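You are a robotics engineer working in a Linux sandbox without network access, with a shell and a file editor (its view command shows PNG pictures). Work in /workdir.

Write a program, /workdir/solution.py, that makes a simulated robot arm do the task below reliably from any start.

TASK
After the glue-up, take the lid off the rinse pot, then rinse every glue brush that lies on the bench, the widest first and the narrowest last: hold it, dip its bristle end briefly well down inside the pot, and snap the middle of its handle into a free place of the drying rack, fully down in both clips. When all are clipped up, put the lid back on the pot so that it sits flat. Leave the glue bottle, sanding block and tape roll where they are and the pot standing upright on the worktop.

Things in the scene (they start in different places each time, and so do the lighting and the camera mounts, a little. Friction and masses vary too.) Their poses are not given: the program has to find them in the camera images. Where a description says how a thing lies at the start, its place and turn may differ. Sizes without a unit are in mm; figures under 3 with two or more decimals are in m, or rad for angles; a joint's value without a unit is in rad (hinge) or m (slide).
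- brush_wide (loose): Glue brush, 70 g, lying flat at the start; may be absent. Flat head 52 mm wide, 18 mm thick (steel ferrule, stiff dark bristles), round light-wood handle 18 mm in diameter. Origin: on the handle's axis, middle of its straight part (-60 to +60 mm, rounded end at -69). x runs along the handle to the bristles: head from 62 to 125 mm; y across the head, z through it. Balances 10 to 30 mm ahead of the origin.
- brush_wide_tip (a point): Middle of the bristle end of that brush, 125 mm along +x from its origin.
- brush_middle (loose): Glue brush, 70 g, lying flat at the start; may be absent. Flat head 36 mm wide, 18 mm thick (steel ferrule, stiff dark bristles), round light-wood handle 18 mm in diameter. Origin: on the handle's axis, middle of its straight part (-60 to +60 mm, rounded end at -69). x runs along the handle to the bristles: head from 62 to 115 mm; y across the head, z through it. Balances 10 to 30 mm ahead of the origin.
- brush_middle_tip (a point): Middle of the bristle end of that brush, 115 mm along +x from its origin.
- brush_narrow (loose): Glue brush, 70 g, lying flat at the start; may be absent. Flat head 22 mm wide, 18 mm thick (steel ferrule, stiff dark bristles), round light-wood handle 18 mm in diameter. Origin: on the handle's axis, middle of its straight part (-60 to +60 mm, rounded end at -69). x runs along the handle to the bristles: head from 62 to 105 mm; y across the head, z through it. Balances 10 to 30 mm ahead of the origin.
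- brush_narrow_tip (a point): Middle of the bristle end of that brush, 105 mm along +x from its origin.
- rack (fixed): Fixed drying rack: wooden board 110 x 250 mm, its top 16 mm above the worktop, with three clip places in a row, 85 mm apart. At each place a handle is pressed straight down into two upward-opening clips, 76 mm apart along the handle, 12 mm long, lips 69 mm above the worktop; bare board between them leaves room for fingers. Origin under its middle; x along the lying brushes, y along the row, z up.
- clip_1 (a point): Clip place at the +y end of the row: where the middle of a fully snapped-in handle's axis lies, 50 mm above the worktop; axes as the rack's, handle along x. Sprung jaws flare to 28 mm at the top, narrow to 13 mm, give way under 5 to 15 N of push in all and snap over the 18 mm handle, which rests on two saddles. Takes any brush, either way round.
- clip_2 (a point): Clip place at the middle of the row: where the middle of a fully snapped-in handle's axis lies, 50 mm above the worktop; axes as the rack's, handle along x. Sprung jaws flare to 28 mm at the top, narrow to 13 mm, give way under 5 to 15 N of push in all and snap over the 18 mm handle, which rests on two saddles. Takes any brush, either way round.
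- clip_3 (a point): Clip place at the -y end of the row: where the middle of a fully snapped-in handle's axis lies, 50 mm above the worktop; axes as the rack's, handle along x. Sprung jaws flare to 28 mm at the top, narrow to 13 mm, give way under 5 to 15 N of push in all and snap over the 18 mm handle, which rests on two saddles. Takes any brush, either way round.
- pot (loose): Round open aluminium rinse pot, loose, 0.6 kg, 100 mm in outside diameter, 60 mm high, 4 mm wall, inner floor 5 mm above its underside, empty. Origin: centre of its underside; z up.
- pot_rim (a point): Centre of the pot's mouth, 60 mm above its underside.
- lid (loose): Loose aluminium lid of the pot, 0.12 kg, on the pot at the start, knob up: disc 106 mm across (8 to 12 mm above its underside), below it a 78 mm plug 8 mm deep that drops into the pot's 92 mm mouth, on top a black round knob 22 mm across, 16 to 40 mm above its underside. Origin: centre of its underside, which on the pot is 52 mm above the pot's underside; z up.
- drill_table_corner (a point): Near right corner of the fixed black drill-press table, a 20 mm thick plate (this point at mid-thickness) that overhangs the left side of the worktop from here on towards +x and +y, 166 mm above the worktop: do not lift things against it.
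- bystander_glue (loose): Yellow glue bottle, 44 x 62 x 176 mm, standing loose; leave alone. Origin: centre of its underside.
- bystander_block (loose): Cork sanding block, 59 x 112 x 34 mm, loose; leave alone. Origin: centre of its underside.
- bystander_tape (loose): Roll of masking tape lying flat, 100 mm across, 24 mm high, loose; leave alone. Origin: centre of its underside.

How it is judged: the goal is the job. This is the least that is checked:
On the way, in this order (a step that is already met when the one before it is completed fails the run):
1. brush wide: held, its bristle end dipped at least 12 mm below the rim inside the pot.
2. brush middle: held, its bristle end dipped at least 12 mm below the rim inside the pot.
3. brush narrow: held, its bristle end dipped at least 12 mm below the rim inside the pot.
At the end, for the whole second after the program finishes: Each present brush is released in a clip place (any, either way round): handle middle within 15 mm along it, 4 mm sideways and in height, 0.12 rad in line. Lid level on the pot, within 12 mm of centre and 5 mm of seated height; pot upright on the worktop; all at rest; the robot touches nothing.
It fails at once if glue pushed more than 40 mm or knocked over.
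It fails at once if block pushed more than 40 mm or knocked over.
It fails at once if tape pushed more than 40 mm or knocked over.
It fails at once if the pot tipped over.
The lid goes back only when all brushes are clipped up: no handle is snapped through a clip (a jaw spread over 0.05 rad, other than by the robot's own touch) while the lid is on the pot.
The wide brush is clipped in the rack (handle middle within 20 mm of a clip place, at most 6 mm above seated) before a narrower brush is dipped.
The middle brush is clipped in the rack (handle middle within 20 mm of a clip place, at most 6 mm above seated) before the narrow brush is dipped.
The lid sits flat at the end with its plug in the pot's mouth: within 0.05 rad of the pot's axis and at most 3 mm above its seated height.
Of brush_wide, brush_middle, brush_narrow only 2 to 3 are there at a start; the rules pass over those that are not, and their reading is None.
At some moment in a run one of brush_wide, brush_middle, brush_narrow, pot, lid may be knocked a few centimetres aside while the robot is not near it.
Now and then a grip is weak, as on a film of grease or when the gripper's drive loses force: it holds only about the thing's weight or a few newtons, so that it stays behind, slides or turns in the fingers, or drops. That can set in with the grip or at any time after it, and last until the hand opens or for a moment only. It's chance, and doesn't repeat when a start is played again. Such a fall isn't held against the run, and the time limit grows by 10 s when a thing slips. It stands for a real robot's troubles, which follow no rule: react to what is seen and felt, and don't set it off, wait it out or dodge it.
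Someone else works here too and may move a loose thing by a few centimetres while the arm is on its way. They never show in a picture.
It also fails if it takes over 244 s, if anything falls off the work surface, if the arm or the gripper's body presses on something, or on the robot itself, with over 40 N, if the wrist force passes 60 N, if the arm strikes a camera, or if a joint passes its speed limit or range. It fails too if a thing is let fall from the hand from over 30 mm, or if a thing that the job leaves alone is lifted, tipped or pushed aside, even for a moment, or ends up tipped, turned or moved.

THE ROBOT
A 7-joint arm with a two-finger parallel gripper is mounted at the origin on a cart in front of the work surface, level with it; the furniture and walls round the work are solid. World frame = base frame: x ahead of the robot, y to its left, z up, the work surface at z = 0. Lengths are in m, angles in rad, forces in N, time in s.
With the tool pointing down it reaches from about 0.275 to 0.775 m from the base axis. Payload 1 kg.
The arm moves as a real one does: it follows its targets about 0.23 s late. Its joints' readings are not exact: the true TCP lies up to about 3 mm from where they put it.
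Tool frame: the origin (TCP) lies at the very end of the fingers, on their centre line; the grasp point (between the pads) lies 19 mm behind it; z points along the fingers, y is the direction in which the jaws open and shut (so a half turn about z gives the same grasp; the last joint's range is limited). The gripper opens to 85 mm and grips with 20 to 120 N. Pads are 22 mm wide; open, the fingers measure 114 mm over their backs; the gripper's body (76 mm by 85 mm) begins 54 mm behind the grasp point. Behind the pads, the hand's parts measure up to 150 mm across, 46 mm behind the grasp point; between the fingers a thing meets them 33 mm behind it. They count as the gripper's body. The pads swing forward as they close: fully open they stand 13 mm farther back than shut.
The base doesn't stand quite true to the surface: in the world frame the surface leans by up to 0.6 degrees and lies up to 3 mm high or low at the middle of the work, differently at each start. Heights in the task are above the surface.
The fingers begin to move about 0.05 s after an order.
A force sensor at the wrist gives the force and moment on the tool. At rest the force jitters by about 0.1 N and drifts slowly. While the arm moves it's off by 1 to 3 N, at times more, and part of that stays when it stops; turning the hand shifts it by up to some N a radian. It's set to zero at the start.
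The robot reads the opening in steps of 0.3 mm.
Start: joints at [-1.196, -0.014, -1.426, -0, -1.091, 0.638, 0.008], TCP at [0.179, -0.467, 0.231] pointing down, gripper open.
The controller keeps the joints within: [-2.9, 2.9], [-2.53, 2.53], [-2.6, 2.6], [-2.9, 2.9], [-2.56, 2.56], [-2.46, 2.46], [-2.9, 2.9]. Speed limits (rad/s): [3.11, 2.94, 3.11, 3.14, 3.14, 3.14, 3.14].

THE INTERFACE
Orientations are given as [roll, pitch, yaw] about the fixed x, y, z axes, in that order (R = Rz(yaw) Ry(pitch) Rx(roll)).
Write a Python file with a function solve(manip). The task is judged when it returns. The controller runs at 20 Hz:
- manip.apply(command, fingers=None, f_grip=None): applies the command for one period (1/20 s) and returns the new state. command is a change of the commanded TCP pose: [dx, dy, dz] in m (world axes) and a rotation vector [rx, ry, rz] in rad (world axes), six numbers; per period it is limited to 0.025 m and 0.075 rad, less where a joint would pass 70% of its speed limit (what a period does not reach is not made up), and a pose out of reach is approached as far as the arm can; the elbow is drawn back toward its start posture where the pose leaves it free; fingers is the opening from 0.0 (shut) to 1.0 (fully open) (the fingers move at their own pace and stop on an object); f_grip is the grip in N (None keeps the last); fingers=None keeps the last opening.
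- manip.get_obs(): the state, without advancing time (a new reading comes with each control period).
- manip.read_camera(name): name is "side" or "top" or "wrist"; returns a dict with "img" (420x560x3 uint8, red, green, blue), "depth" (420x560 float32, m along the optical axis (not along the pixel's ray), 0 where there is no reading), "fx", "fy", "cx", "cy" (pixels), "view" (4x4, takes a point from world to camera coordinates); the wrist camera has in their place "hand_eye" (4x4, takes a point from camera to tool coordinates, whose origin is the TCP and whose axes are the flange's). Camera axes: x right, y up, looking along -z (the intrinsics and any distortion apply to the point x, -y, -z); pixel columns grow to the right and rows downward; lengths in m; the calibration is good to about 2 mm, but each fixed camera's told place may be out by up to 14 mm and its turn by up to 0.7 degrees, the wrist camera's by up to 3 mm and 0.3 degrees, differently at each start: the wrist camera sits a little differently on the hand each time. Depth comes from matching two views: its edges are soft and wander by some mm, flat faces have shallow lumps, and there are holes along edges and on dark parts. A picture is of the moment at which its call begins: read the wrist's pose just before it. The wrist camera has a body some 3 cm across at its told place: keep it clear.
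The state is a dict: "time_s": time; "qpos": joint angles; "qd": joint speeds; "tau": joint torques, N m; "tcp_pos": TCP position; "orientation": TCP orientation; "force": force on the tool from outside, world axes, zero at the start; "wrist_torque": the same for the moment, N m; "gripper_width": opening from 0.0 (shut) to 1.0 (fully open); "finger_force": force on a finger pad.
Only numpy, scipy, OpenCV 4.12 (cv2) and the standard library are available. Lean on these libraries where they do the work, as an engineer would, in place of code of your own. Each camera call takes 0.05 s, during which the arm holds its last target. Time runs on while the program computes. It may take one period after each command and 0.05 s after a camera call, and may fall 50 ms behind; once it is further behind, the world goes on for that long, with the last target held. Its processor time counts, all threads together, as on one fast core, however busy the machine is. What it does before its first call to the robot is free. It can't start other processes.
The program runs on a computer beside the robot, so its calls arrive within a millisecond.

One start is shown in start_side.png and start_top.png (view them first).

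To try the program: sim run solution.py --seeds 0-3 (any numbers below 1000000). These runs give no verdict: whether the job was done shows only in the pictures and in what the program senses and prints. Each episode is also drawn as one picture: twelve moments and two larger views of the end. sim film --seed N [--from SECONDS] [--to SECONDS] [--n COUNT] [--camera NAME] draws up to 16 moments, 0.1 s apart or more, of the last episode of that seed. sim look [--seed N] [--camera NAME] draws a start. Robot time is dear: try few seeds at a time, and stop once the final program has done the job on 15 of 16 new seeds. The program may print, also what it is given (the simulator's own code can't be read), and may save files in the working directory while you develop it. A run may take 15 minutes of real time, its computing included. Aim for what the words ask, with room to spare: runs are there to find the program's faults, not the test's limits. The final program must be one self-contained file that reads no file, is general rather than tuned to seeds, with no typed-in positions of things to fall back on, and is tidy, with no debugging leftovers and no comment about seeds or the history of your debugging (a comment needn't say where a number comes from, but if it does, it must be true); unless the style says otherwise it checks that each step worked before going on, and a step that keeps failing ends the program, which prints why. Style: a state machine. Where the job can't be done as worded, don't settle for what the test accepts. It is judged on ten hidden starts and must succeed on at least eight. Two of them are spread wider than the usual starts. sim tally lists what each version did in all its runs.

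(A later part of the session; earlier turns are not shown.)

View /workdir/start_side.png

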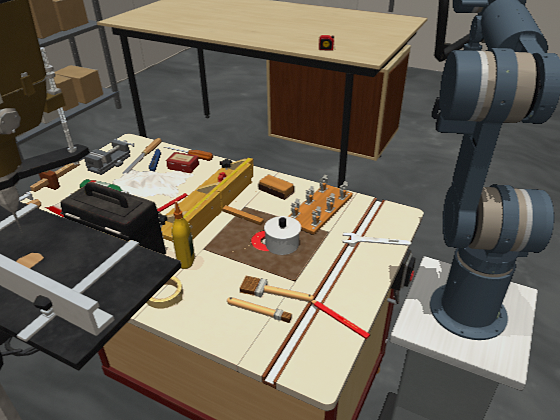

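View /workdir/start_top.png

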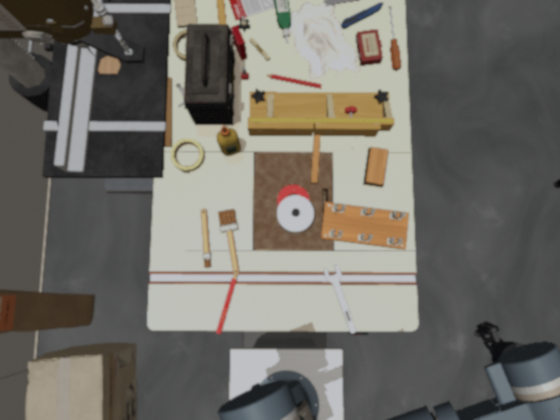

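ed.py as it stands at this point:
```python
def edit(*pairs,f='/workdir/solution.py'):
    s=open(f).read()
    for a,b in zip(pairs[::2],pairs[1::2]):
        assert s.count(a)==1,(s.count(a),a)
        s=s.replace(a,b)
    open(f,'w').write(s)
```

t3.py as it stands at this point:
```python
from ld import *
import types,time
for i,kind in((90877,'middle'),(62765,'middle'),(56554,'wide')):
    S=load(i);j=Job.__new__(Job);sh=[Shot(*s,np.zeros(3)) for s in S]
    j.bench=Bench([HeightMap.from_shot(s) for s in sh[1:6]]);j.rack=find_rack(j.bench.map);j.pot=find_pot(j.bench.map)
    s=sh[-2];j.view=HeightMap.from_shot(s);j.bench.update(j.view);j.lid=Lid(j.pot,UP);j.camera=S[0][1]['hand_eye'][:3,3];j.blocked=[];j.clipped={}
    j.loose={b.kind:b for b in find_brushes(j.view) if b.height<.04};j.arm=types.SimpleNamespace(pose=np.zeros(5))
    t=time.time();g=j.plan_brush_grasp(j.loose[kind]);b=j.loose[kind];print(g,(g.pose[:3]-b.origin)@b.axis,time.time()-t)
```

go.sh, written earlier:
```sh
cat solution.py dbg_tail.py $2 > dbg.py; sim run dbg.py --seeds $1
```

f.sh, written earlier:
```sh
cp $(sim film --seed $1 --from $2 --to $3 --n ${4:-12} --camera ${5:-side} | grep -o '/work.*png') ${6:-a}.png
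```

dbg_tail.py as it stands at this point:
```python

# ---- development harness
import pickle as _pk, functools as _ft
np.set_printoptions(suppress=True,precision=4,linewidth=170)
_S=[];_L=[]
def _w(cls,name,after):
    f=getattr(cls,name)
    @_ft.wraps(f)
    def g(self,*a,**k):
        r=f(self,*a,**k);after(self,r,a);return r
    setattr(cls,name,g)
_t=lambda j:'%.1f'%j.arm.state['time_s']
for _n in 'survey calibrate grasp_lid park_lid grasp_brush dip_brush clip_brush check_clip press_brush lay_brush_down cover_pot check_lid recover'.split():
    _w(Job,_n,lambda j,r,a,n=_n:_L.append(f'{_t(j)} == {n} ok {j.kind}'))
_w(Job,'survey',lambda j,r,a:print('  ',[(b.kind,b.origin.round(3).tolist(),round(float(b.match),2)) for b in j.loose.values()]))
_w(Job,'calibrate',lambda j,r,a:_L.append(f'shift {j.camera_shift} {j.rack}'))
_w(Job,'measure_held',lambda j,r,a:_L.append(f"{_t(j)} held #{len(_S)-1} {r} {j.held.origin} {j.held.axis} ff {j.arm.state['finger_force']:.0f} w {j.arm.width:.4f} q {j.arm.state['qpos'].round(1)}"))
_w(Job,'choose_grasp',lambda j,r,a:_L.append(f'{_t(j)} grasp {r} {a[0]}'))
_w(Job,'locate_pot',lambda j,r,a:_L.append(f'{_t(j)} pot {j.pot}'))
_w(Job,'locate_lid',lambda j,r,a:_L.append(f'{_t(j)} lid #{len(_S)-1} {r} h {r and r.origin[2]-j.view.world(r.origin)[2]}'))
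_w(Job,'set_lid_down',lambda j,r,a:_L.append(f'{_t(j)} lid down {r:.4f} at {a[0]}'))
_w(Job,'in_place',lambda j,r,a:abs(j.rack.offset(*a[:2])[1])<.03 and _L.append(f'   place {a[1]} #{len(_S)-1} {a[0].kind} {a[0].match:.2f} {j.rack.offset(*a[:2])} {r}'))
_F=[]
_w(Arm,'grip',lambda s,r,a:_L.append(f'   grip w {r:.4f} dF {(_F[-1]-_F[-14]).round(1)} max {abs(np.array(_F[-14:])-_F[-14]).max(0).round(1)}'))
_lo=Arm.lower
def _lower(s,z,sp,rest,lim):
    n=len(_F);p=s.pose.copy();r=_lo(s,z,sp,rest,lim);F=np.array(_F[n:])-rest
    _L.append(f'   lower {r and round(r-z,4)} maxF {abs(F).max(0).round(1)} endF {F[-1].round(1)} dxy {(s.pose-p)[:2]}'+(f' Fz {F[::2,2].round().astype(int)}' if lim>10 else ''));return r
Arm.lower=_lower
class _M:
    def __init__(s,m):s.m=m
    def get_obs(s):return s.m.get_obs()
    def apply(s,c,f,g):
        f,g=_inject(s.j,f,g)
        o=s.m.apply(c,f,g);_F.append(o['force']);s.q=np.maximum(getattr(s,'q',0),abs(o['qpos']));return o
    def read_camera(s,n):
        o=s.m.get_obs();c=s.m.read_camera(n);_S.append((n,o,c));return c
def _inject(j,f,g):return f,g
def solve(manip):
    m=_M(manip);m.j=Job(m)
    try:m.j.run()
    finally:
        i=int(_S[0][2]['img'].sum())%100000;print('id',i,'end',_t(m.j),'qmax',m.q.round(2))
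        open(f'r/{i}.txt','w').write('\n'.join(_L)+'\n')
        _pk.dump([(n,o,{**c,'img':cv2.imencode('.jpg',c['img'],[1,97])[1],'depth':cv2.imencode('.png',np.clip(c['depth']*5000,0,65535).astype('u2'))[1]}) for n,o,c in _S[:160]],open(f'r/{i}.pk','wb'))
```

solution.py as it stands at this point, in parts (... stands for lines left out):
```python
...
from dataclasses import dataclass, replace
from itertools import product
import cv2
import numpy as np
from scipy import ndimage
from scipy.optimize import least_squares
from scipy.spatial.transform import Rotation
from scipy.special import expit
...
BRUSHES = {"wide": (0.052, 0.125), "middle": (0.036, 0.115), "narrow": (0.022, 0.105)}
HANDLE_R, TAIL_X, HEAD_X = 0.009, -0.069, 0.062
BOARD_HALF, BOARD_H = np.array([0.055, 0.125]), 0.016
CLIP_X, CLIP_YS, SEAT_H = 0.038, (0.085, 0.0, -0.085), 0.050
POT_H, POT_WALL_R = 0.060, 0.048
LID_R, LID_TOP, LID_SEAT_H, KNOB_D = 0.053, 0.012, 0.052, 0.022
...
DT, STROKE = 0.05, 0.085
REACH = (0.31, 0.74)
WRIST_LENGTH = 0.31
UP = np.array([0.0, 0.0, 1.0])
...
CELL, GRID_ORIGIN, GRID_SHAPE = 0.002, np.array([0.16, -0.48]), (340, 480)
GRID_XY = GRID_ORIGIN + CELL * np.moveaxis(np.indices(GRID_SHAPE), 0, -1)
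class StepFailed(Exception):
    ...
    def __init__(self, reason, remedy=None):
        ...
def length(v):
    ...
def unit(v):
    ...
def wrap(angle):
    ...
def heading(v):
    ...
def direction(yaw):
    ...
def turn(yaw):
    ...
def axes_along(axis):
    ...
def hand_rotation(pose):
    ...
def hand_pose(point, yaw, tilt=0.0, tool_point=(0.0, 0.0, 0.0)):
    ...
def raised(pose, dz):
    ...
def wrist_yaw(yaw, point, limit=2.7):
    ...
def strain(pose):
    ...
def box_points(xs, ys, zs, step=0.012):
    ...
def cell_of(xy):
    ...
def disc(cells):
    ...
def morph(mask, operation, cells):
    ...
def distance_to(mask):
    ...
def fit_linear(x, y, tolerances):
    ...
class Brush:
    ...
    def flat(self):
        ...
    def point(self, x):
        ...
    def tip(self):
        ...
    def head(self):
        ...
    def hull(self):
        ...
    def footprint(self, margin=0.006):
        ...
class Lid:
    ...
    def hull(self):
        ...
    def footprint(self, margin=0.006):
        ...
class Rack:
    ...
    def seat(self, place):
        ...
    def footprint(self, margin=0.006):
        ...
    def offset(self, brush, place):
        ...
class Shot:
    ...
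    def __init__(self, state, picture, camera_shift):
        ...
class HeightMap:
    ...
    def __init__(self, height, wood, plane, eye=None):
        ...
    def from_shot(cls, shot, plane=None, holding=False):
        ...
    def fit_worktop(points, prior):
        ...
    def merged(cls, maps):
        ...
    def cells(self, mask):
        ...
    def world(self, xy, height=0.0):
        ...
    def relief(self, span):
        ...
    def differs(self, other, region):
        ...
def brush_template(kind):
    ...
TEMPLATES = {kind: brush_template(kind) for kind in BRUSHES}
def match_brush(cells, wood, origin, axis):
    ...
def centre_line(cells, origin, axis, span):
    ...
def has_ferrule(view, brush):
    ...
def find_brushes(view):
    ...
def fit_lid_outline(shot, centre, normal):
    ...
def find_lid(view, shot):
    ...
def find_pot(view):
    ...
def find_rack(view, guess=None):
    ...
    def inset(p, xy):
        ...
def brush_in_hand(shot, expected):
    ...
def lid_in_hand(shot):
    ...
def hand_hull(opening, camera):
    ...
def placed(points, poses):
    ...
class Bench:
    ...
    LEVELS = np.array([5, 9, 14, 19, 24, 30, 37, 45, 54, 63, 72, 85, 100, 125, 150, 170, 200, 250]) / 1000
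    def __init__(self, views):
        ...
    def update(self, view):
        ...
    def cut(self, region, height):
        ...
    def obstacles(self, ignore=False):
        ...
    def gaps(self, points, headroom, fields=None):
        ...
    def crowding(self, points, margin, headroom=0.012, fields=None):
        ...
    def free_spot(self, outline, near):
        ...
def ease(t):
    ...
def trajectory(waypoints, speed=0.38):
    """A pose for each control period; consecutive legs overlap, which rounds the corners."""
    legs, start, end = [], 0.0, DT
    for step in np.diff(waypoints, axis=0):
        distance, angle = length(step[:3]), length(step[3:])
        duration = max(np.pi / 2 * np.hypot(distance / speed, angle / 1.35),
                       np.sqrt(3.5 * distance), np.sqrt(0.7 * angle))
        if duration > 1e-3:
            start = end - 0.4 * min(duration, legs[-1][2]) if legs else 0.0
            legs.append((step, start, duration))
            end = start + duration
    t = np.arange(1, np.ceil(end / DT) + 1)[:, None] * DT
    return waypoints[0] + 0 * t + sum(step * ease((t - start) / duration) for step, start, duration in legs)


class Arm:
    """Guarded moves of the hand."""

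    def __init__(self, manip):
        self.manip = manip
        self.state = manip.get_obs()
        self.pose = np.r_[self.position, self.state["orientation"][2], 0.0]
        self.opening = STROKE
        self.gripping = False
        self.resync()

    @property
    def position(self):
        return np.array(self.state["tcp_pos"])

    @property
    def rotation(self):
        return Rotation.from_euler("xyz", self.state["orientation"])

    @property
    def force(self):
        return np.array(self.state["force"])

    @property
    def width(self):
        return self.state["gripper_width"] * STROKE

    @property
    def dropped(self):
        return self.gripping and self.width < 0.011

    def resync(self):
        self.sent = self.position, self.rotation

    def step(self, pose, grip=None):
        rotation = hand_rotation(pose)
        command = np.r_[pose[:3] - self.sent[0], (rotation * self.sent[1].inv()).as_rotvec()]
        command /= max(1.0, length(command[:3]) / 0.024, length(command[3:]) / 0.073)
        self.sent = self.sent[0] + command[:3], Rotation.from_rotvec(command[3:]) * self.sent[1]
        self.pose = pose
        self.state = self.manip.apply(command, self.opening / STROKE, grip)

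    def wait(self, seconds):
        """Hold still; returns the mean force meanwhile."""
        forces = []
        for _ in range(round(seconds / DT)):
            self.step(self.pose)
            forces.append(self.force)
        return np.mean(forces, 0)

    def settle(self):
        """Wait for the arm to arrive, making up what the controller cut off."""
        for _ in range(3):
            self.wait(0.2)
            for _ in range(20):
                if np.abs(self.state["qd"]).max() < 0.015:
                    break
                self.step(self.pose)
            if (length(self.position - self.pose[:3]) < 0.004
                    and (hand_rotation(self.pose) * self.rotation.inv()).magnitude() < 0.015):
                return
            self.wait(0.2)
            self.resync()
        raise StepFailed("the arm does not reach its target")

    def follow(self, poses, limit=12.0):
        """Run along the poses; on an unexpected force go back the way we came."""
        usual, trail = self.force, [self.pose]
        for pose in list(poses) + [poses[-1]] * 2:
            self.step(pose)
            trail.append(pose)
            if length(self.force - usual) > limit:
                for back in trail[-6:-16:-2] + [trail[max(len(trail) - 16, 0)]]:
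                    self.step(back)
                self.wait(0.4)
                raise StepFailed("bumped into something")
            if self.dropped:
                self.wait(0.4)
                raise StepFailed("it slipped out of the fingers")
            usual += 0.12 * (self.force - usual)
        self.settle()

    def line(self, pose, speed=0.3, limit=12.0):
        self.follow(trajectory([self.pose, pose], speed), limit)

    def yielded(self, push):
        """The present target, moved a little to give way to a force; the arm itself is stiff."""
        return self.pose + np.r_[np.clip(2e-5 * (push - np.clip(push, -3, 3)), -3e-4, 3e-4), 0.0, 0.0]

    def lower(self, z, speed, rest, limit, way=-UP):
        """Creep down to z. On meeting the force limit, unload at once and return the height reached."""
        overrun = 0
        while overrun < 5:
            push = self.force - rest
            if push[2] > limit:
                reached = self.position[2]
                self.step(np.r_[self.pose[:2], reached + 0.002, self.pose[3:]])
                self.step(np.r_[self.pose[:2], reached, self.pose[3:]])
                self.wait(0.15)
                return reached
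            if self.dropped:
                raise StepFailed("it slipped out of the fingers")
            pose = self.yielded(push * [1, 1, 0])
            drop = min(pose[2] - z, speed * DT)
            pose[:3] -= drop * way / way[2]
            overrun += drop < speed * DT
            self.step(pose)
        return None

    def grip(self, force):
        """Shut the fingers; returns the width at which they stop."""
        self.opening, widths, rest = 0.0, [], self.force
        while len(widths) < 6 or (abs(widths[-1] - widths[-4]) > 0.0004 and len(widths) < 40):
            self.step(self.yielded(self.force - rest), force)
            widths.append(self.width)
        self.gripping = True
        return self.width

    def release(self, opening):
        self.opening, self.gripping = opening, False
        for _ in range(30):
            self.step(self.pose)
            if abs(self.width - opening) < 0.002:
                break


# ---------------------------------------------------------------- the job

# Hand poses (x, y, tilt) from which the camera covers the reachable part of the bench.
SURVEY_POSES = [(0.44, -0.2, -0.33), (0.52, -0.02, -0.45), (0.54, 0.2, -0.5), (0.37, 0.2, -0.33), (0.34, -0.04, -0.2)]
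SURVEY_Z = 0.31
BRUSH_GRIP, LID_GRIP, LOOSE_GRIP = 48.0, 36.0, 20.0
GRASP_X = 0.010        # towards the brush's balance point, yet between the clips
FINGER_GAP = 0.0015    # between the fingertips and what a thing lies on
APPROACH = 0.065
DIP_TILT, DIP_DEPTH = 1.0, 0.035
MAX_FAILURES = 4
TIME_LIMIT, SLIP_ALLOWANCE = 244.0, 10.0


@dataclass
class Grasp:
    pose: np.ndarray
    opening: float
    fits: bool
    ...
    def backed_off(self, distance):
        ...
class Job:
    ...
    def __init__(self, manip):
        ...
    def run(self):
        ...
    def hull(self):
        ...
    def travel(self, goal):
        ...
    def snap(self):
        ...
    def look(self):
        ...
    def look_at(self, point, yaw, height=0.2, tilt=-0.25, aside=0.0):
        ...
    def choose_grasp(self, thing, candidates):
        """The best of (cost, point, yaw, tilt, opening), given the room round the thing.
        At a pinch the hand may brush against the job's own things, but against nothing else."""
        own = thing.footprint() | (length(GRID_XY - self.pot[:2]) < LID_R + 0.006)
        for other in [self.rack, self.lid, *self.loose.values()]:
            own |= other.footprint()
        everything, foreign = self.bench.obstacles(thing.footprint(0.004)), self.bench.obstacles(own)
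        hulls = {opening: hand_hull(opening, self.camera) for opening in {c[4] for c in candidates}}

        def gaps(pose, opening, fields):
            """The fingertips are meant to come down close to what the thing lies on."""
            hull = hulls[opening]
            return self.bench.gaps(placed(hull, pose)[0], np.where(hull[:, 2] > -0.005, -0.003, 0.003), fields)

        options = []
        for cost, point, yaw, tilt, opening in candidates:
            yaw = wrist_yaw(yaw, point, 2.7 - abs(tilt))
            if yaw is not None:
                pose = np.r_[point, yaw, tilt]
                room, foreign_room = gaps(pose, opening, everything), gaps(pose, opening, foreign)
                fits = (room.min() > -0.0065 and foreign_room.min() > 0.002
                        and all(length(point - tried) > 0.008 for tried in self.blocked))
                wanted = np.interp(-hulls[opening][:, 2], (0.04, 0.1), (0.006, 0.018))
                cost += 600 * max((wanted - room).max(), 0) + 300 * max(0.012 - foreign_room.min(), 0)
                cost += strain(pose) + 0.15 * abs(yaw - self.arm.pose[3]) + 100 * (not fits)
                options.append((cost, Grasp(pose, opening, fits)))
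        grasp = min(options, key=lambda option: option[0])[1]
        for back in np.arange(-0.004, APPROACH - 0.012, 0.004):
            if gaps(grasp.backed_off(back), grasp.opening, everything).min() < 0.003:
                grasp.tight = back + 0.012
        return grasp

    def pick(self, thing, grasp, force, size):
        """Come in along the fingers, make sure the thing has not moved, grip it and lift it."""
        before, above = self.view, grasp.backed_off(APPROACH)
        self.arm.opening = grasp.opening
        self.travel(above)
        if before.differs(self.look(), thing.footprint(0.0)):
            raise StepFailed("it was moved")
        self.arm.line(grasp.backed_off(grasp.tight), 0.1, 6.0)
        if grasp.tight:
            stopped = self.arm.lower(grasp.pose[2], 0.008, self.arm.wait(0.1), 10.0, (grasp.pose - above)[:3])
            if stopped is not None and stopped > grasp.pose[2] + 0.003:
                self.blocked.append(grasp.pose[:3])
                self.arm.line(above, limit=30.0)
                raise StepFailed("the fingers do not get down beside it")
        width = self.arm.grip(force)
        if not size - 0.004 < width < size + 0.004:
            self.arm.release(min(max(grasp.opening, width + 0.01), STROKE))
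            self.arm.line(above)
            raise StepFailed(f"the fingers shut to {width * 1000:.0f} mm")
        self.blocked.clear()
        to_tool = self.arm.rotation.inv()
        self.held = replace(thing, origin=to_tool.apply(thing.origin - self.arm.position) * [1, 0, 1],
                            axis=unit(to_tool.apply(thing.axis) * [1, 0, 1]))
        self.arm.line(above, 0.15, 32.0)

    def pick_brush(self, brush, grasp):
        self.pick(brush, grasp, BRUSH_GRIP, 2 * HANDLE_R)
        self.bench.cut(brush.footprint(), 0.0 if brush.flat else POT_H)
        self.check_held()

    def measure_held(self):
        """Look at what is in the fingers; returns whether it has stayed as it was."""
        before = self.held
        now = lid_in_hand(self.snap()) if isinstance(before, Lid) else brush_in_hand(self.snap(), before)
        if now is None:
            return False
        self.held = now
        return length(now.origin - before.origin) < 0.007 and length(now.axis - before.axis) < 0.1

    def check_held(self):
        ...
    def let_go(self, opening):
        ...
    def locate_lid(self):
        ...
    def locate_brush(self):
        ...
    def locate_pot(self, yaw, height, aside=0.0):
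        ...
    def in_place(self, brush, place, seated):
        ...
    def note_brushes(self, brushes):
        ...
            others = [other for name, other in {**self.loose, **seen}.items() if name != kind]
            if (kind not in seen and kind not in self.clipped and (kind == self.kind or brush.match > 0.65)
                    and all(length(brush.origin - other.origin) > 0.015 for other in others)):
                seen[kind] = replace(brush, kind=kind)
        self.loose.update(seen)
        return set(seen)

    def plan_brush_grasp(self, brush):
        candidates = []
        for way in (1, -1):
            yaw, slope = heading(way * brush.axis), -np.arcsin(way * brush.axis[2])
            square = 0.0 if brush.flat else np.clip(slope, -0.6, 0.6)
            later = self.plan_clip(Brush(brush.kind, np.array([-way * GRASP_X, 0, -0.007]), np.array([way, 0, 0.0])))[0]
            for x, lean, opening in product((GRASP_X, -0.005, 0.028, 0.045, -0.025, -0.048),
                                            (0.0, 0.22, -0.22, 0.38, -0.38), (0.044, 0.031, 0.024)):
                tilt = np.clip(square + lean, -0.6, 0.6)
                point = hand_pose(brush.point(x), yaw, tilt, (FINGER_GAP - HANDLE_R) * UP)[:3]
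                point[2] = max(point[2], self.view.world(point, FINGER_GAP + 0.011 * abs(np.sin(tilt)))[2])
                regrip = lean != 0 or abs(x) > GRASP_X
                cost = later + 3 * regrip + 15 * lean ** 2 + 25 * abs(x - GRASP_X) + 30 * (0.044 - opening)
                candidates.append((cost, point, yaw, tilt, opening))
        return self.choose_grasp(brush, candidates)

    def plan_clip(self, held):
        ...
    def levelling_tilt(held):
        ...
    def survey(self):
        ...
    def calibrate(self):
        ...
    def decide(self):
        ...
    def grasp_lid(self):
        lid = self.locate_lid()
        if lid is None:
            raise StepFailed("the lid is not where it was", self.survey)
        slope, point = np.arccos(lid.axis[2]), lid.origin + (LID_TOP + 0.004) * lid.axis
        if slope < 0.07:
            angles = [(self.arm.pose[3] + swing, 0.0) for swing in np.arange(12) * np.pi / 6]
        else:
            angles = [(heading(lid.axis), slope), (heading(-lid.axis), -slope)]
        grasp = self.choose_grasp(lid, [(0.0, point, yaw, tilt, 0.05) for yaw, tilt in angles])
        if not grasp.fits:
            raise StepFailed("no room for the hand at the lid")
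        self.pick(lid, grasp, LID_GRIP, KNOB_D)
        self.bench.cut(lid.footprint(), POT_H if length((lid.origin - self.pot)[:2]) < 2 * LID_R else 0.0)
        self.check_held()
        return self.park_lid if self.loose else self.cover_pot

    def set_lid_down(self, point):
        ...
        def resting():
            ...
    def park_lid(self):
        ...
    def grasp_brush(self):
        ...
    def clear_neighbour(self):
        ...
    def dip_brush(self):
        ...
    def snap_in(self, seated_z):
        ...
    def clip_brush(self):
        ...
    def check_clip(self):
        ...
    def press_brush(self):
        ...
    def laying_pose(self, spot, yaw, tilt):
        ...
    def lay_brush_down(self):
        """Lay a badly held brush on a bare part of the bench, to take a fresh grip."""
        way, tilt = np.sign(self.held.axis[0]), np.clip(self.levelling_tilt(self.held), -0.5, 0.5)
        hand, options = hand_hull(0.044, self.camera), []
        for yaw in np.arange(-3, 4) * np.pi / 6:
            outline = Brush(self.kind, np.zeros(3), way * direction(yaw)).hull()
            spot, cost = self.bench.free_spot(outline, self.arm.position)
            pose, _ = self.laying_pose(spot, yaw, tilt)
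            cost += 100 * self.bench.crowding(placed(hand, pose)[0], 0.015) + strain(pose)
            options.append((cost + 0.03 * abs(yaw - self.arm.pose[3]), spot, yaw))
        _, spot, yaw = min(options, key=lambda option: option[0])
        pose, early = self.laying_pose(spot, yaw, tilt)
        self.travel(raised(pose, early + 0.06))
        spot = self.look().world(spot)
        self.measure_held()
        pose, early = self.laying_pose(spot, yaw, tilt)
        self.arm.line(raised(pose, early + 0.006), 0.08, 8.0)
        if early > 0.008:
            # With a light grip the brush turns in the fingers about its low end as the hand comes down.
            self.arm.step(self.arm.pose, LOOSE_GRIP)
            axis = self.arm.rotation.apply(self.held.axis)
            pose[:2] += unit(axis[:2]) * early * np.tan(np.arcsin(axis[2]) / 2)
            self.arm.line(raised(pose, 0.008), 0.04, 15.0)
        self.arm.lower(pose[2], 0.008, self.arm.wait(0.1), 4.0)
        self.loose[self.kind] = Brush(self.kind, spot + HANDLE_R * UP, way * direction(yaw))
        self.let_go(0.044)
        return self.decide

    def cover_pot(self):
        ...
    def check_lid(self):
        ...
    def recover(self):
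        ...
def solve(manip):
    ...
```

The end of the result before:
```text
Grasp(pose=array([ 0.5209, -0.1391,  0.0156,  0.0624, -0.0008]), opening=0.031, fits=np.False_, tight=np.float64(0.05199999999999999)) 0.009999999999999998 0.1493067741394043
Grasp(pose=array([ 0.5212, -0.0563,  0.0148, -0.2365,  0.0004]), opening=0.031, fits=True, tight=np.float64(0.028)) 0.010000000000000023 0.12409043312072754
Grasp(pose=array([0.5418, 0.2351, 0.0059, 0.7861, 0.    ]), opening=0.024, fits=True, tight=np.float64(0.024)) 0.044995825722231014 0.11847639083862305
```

```bash
cd /workdir; python3 - <<'E'
from ed import edit
s=open('solution.py').read()
cut=lambda a,b:s[s.index(a):s.index(b)]
edit(cut("    def plan_brush_grasp","        for way in (1, -1):"),'''    def plan_brush_grasp(self, brush):
        """Square across the middle of the handle if there is room. Any other hold, leaning,
        near an end or by the head, only serves to bring the brush into the open."""
        width, end = BRUSHES[brush.kind]
        holds = [(x, 2 * HANDLE_R) for x in (GRASP_X, -0.005, 0.028, 0.045, -0.025, -0.048)] + [(end - 0.015, width)]
        candidates = []
''',
cut("            for x, lean, opening in product(","                tilt = np.clip(square"),'''            for (x, size), lean, play in product(holds, (0.0, 0.22, -0.22, 0.38, -0.38), (0.026, 0.013, 0.006)):
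''',
"30 * (0.044 - opening)\n                candidates.append((cost, point, yaw, tilt, opening))","30 * (0.026 - play)\n                candidates.append((cost, point, yaw, tilt, size, size + play))",
"(cost, point, yaw, tilt, opening), given","(cost, point, yaw, tilt, size, opening), given",
"{c[4] for c","{c[-1] for c","for cost, point, yaw, tilt, opening in","for cost, point, yaw, tilt, size, opening in","Grasp(pose, opening, fits)","Grasp(pose, size, opening, fits)",
"    opening: float\n","    size: float\n    opening: float\n","(0.0, point, yaw, tilt, 0.05)","(0.0, point, yaw, tilt, KNOB_D, 0.05)",
"grasp, force, size):","grasp, force):","not size - 0.004 < width < size + 0.004","not -0.005 < width - grasp.size < 0.004",
"LID_GRIP, KNOB_D)","LID_GRIP)","BRUSH_GRIP, 2 * HANDLE_R)","BRUSH_GRIP)",
'''        before = self.held
''','''        before = self.held
        if isinstance(before, Brush) and before.origin @ before.axis < -HEAD_X:
            return not self.arm.dropped    # held by the head, the camera sees neither end
''',"self.let_go(0.044)","self.let_go(self.arm.width + 0.025)")
E
python3 t3.py; mv r/* old; sh go.sh 4-6 inj.py;  grep -h -B1 "grip w" r/*.txt | cut -c1-200 | grep -v "^--"
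```

```text
Grasp(pose=array([ 0.6107, -0.1335,  0.0157,  0.0624, -0.0008]), size=0.036, opening=0.062, fits=True, tight=0.0) 0.10000000000000006 0.15712690353393555
Grasp(pose=array([ 0.5212, -0.0563,  0.0148, -0.2365,  0.0004]), size=0.018, opening=0.031, fits=True, tight=np.float64(0.028)) 0.010000000000000023 0.1337873935699463
Grasp(pose=array([0.5418, 0.2351, 0.0059, 0.7861, 0.    ]), size=0.018, opening=0.024, fits=True, tight=np.float64(0.024)) 0.044995825722231014 0.1274712085723877
seed 4: stopped at 52.26 s: the program stopped with an error, or used up its computing time (52.26 s, 1.91 s of it while the program computed)
  peaks (forces smoothed over 0.04 s; joint_speed as a share of its limit): {'wrist_N': 11.04, 'joint_speed': 0.51}
  printed:
    Traceback (most recent call last):
      File "/workdir/dbg.py", line 1388, in solve
        try:m.j.run()
            ~~~~~~~^^
      File "/workdir/dbg.py", line 797, in run
        state = state()
      File "/workdir/dbg.py", line 1357, in g
        r=f(self,*a,**k);after(self,r,a);return r
      File "/workdir/dbg.py", line 1175, in grasp_brush
        self.pick_brush(brush, grasp)
        ~~~~~~~~~~~~~~~^^^^^^^^^^^^^^
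      File "/workdir/dbg.py", line 920, in pick_brush
        self.pick(brush, grasp, BRUSH_GRIP)
        ~~~~~~~~~^^^^^^^^^^^^^^^^^^^^^^^^^^
      File "/workdir/dbg.py", line 903, in pick
        stopped = self.arm.lower(grasp.pose[2], 0.008, self.arm.wait(0.1), 10.0, (grasp.pose - above)[:3])
    TypeError: _lower() takes 5 positional arguments but 6 were given
       [('narrow', [0.581, 0.208, 0.006], 0.94), ('middle', [0.424, 0.33, 0.008], 0.92), ('wide', [0.592, 0.092, 0.005], 0.9)]
    25.0 s, grasp_lid: it slipped out of the fingers
    45.2 s, grasp_brush: it slipped out of the fingers
    id 90877 end 52.3 qmax [1.2  0.69 2.04 0.26 1.38 0.77 1.6 ]
seed 5: ran (175.16 s, 4.96 s of it while the program computed)
  peaks (forces smoothed over 0.04 s; joint_speed as a share of its limit): {'wrist_N': 16.53, 'joint_speed': 0.5}; upsets: ['lid knocked at 50.3 s']
  printed:
       [('narrow', [0.428, 0.33, 0.012], 0.9), ('wide', [0.402, 0.251, 0.011], 0.88), ('middle', [0.403, 0.164, 0.009], 0.88)]
      INJECT lips 52.6
    59.4 s, check_clip: the wide brush is not down in its clips
      INJECT torack 93.4
    94.0 s, clip_brush: it has shifted in the fingers
    98.1 s, check_clip: the middle brush is not down in its clips
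      INJECT overpot 117.1
    117.6 s, dip_brush: it has shifted in the fingers
    Done: rinsed and clipped up wide, middle, narrow; the lid is back on the pot.
    id 62765 end 173.3 qmax [1.2  0.89 2.09 0.83 1.38 1.25 1.66]
seed 6: stopped at 40.28 s: the program stopped with an error, or used up its computing time (40.28 s, 1.43 s of it while the program computed)
  peaks (forces smoothed over 0.04 s; joint_speed as a share of its limit): {'wrist_N': 8.02, 'joint_speed': 0.51}; upsets: ['brush_wide knocked at 17.7 s']
  printed:
    Traceback (most recent call last):
      File "/workdir/dbg.py", line 1388, in solve
        try:m.j.run()
            ~~~~~~~^^
      File "/workdir/dbg.py", line 797, in run
        state = state()
      File "/workdir/dbg.py", line 1357, in g
        r=f(self,*a,**k);after(self,r,a);return r
      File "/workdir/dbg.py", line 1175, in grasp_brush
        self.pick_brush(brush, grasp)
        ~~~~~~~~~~~~~~~^^^^^^^^^^^^^^
      File "/workdir/dbg.py", line 920, in pick_brush
        self.pick(brush, grasp, BRUSH_GRIP)
        ~~~~~~~~~^^^^^^^^^^^^^^^^^^^^^^^^^^
      File "/workdir/dbg.py", line 903, in pick
        stopped = self.arm.lower(grasp.pose[2], 0.008, self.arm.wait(0.1), 10.0, (grasp.pose - above)[:3])
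    TypeError: _lower() takes 5 positional arguments but 6 were given
       [('wide', [0.567, 0.202, 0.013], 0.82), ('narrow', [0.514, 0.256, 0.014], 0.79), ('middle', [0.5, 0.314, 0.015], 0.79)]
    id 56554 end 40.3 qmax [1.2  0.69 2.01 0.26 1.38 0.75 1.6 ]
seed 4 drawn, picture: /workdir/pics/film_33_4.png
seed 5 drawn, picture: /workdir/pics/film_33_5.png
seed 6 drawn, picture: /workdir/pics/film_33_6.png
3 run
22.2 grasp Grasp(pose=array([ 0.6681,  0.0397,  0.0691, -0.0276,  0.    ]), size=0.022, opening=0.05, fits=True, tight=0.0) Lid(origin=array([0.6679, 0.0399, 0.0531]), axis=array([ 0.0115, -0.0097,  0
   grip w 0.0205 dF [-0.4  0.3  8. ] max [1.2 3.7 8.1]
21.7 grasp Grasp(pose=array([ 0.6013,  0.1141,  0.0675, -0.0515,  0.    ]), size=0.022, opening=0.05, fits=True, tight=0.0) Lid(origin=array([0.6013, 0.1143, 0.0515]), axis=array([ 0.0023, -0.0143,  0
   grip w 0.0205 dF [-1.5 -0.5  9. ] max [1.5 1.2 9.2]
36.0 grasp Grasp(pose=array([ 0.4101,  0.2473,  0.002 , -0.2388,  0.    ]), size=0.018, opening=0.044, fits=True, tight=0.0) Brush(kind='wide', origin=array([0.4003, 0.2496, 0.0095]), axis=array([ 0.9
   grip w 0.0159 dF [-1.9  0.4 13.7] max [ 3.5  0.7 14.4]
62.3 grasp Grasp(pose=array([ 0.6062, -0.0307,  0.0438, -0.0644,  0.4032]), size=0.018, opening=0.044, fits=True, tight=0.0) Brush(kind='wide', origin=array([ 0.5999, -0.0303,  0.0546]), axis=array([ 
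   grip w 0.0159 dF [ 1.4 -2.1  2.6] max [1.4 3.  2.6]
79.2 grasp Grasp(pose=array([ 0.4108,  0.1617,  0.0014, -0.1565,  0.    ]), size=0.018, opening=0.044, fits=True, tight=0.0) Brush(kind='middle', origin=array([0.401 , 0.1633, 0.0089]), axis=array([ 0
   grip w 0.0159 dF [-1.5 -0.9 15.3] max [ 3.9  1.3 16. ]
108.9 grasp Grasp(pose=array([0.4336, 0.3311, 0.0029, 0.1616, 0.    ]), size=0.018, opening=0.044, fits=True, tight=0.0) Brush(kind='narrow', origin=array([0.4237, 0.3295, 0.0104]), axis=array([0.987 
   grip w 0.0159 dF [-0.8 -1.1 12.9] max [ 3.1  2.4 14.4]
121.7 grasp Grasp(pose=array([ 0.5428,  0.2857,  0.0028, -0.4387,  0.    ]), size=0.018, opening=0.044, fits=True, tight=0.0) Brush(kind='narrow', origin=array([0.5655, 0.2751, 0.0108]), axis=array([ 
   grip w 0.0159 dF [-0.2  0.   7.5] max [1.2 0.3 9.5]
133.2 grasp Grasp(pose=array([ 0.4636,  0.2701,  0.0034, -0.5284,  0.    ]), size=0.018, opening=0.044, fits=True, tight=0.0) Brush(kind='narrow', origin=array([0.455 , 0.2751, 0.0107]), axis=array([ 
   grip w 0.0159 dF [-0.7 -0.4 10.3] max [ 1.5  0.7 12.3]
156.9 grasp Grasp(pose=array([ 0.4172,  0.0229,  0.0147, -0.0515,  0.    ]), size=0.022, opening=0.05, fits=True, tight=0.0) Lid(origin=array([ 0.4172,  0.0231, -0.0013]), axis=array([ 0.0023, -0.0141
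   grip w 0.0205 dF [-1.5 -0.6 14.4] max [ 1.5  2.4 14.6]
20.8 grasp Grasp(pose=array([ 0.6751,  0.0093,  0.0702, -0.093 ,  0.    ]), size=0.022, opening=0.05, fits=True, tight=0.0) Lid(origin=array([0.6749, 0.0094, 0.0542]), axis=array([ 0.0089, -0.0046,  1
   grip w 0.0205 dF [0.7 0.4 3.9] max [1.  2.9 8.3]
26.5 grasp Grasp(pose=array([ 0.6742,  0.0093,  0.0704, -0.0465,  0.    ]), size=0.022, opening=0.05, fits=True, tight=0.0) Lid(origin=array([0.674 , 0.0093, 0.0544]), axis=array([ 0.0084, -0.0047,  1
   grip w 0.0205 dF [-1.2  0.   7.8] max [1.5 0.7 8.1]
40.6 grasp Grasp(pose=array([0.5815, 0.0876, 0.0036, 0.1379, 0.    ]), size=0.018, opening=0.044, fits=True, tight=0.0) Brush(kind='wide', origin=array([0.5914, 0.089 , 0.0111]), axis=array([-0.9905, 
   grip w 0.0159 dF [-0.8  0.6 11.1] max [ 2.8  0.7 12.8]
```

```bash
cd /workdir; sed -i 's/def _lower(s,z,sp,rest,lim):/def _lower(s,z,sp,rest,lim,*a):/;s/_lo(s,z,sp,rest,lim)/_lo(s,z,sp,rest,lim,*a)/' dbg_tail.py; tail -8 r/90877.txt | cut -c1-330; sh f.sh 4 43.5 52 12 wrist; mv r/* old; sh go.sh 4,6,111,114 inj.py;  grep -h -B2 "grip w" r/*.txt | grep -v "^--\|Lid(\|==\|tight=0.0"| cut -c1-200 | grep -A2 Grasp
```

View /workdir/a.png

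```text
38.9 == park_lid ok wide
38.9 grasp Grasp(pose=array([0.5822, 0.091 , 0.0046, 0.1165, 0.    ]), size=0.018, opening=0.044, fits=True, tight=0.0) Brush(kind='wide', origin=array([0.5921, 0.0921, 0.0048]), axis=array([-0.9932, -0.1162, -0.0013]), match=np.float64(0.8950350193738332), height=np.float64(0.008962405406476954))
40.6 grasp Grasp(pose=array([0.5815, 0.0876, 0.0036, 0.1379, 0.    ]), size=0.018, opening=0.044, fits=True, tight=0.0) Brush(kind='wide', origin=array([0.5914, 0.089 , 0.0111]), axis=array([-0.9905, -0.1375,  0.0006]), match=np.float64(0.9333873021715414), height=np.float64(0.009114220852169452))
   grip w 0.0159 dF [-0.8  0.6 11.1] max [ 2.8  0.7 12.8]
46.5 == recover ok wide
46.5 grasp Grasp(pose=array([0.5716, 0.0859, 0.0051, 0.1378, 0.    ]), size=0.018, opening=0.044, fits=True, tight=0.0) Brush(kind='wide', origin=array([0.5815, 0.0873, 0.0125]), axis=array([-0.9905, -0.1374,  0.    ]), match=1.0, height=0.009)
47.9 grasp Grasp(pose=array([0.6028, 0.0904, 0.0034, 0.1462, 0.    ]), size=0.018, opening=0.024, fits=True, tight=np.float64(0.008)) Brush(kind='wide', origin=array([0.6127, 0.0918, 0.0108]), axis=array([-0.9893, -0.1456,  0.0011]), match=np.float64(0.9354062694794653), height=np.float64(0.00910908208871847))
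49.0 grasp Grasp(pose=array([0.6019, 0.0899, 0.0035, 0.1488, 0.    ]), size=0.018, opening=0.024, fits=True, tight=np.float64(0.008)) Brush(kind='wide', origin=array([0.6118, 0.0914, 0.011 ]), axis=array([-0.9889, -0.1483,  0.0023]), match=np.float64(0.9293524066540302), height=np.float64(0.009077840922735746))
seed 4: ran (178.64 s, 4.54 s of it while the program computed)
  peaks (forces smoothed over 0.04 s; joint_speed as a share of its limit): {'wrist_N': 17.12, 'joint_speed': 0.66}
  printed:
       [('narrow', [0.581, 0.208, 0.006], 0.94), ('middle', [0.424, 0.33, 0.008], 0.92), ('wide', [0.592, 0.092, 0.005], 0.9)]
      INJECT lips 54.1
    61.1 s, check_clip: the wide brush is not down in its clips
      INJECT torack 87.7
    88.8 s, clip_brush: it slipped out of the fingers
      INJECT overpot 129.5
    129.9 s, dip_brush: it has shifted in the fingers
    Done: rinsed and clipped up wide, middle, narrow; the lid is back on the pot.
    id 90877 end 176.8 qmax [1.2  1.02 2.13 0.93 1.38 1.3  2.09]
seed 6: ran (242.49 s, 6.64 s of it while the program computed)
  peaks (forces smoothed over 0.04 s; joint_speed as a share of its limit): {'wrist_N': 16.27, 'joint_speed': 0.51}; upsets: ['brush_wide knocked at 17.7 s']
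  printed:
       [('wide', [0.567, 0.202, 0.013], 0.82), ('narrow', [0.514, 0.256, 0.014], 0.79), ('middle', [0.5, 0.314, 0.015], 0.79)]
    45.0 s, grasp_brush: it has shifted in the fingers
      INJECT lips 73.1
    79.7 s, check_clip: the wide brush is not down in its clips
      INJECT torack 106.3
    107.4 s, clip_brush: it slipped out of the fingers
    111.0 s, grasp_brush: the middle brush is not where it was
       [('narrow', [0.513, 0.257, 0.013], 0.79), ('middle', [0.585, -0.15, 0.055], 0.69)]
    133.5 s, grasp_brush: it has shifted in the fingers
    150.7 s, grasp_brush: it slipped out of the fingers
      INJECT overpot 181.4
    181.8 s, dip_brush: it has shifted in the fingers
    Done: rinsed and clipped up wide, middle, narrow; the lid is back on the pot.
    id 56554 end 240.5 qmax [1.2  1.02 2.1  0.9  1.38 1.28 2.55]
seed 111: ran (138.46 s, 3.81 s of it while the program computed)
  peaks (forces smoothed over 0.04 s; joint_speed as a share of its limit): {'wrist_N': 16.62, 'joint_speed': 0.53}; upsets: ['brush_wide knocked at 11.2 s']
  printed:
       [('middle', [0.414, 0.243, 0.011], 0.91), ('wide', [0.402, 0.324, 0.011], 0.9)]
      INJECT lips 68.2
    74.9 s, check_clip: the wide brush is not down in its clips
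      INJECT torack 100.9
    102.0 s, clip_brush: it slipped out of the fingers
    Done: rinsed and clipped up wide, middle; the lid is back on the pot.
    id 28450 end 136.8 qmax [1.2  0.72 2.06 0.79 1.38 1.02 1.43]
seed 114: ran (187.73 s, 5.43 s of it while the program computed)
  peaks (forces smoothed over 0.04 s; joint_speed as a share of its limit): {'wrist_N': 16.22, 'joint_speed': 0.52}; upsets: ['brush_middle knocked at 7.7 s']
  printed:
       [('wide', [0.446, 0.221, 0.002], 0.9), ('narrow', [0.552, 0.304, 0.003], 0.89), ('middle', [0.547, 0.137, 0.003], 0.77)]
      INJECT lips 54.0
    60.9 s, check_clip: the wide brush is not down in its clips
      INJECT torack 88.7
    89.8 s, clip_brush: it slipped out of the fingers
    117.0 s, grasp_brush: it slipped out of the fingers
      INJECT overpot 139.8
    140.2 s, dip_brush: it has shifted in the fingers
    Done: rinsed and clipped up wide, middle, narrow; the lid is back on the pot.
    id 61040 end 185.9 qmax [1.2  0.84 2.14 0.74 1.4  1.   2.43]
seed 4 drawn, picture: /workdir/pics/film_37_4.png
seed 6 drawn, picture: /workdir/pics/film_37_6.png
seed 111 drawn, picture: /workdir/pics/film_37_111.png
seed 114 drawn, picture: /workdir/pics/film_37_114.png
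4 run
104.8 grasp Grasp(pose=array([ 0.494 , -0.1801,  0.0203,  0.0429, -0.0002]), size=0.018, opening=0.031, fits=True, tight=np.float64(0.008)) Brush(kind='middle', origin=array([ 0.484 , -0.1805,  0.0278
   lower None maxF [0.4 0.4 0.7] endF [ 0.1  0.  -0.1] dxy [0. 0.]
   grip w 0.0159 dF [-2.   0.1 11.2] max [ 2.   0.4 11.3]
--
37.9 grasp Grasp(pose=array([0.5427, 0.2345, 0.0042, 0.7893, 0.    ]), size=0.018, opening=0.024, fits=True, tight=np.float64(0.024)) Brush(kind='wide', origin=array([0.5744, 0.2665, 0.0116]), axis=ar
   lower None maxF [1.2 1.5 4.8] endF [ 0.8 -0.7  1.9] dxy [0. 0.]
   grip w 0.0159 dF [-2.1  0.3 12. ] max [ 2.2  0.8 12.1]
--
122.7 grasp Grasp(pose=array([ 0.565 , -0.1644,  0.0428, -2.5837,  0.2791]), size=0.018, opening=0.024, fits=True, tight=np.float64(0.032)) Brush(kind='middle', origin=array([ 0.5861, -0.1512,  0.0577
   lower None maxF [0.9 0.7 0.5] endF [ 0.7  0.  -0.1] dxy [0.0075 0.0047]
   grip w 0.0159 dF [-1.2 -0.5  3.9] max [1.5 1.9 3.9]
--
74.0 grasp Grasp(pose=array([ 0.5308,  0.0695, -0.    ,  2.1852,  0.    ]), size=0.018, opening=0.044, fits=True, tight=np.float64(0.008)) Brush(kind='middle', origin=array([0.5336, 0.0654, 0.0074]), 
   lower None maxF [0.5 0.4 0.5] endF [ 0.4 -0.2  0.2] dxy [0. 0.]
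   grip w 0.0159 dF [-1.4  0.5  9.8] max [ 3.1  0.5 11.8]
```

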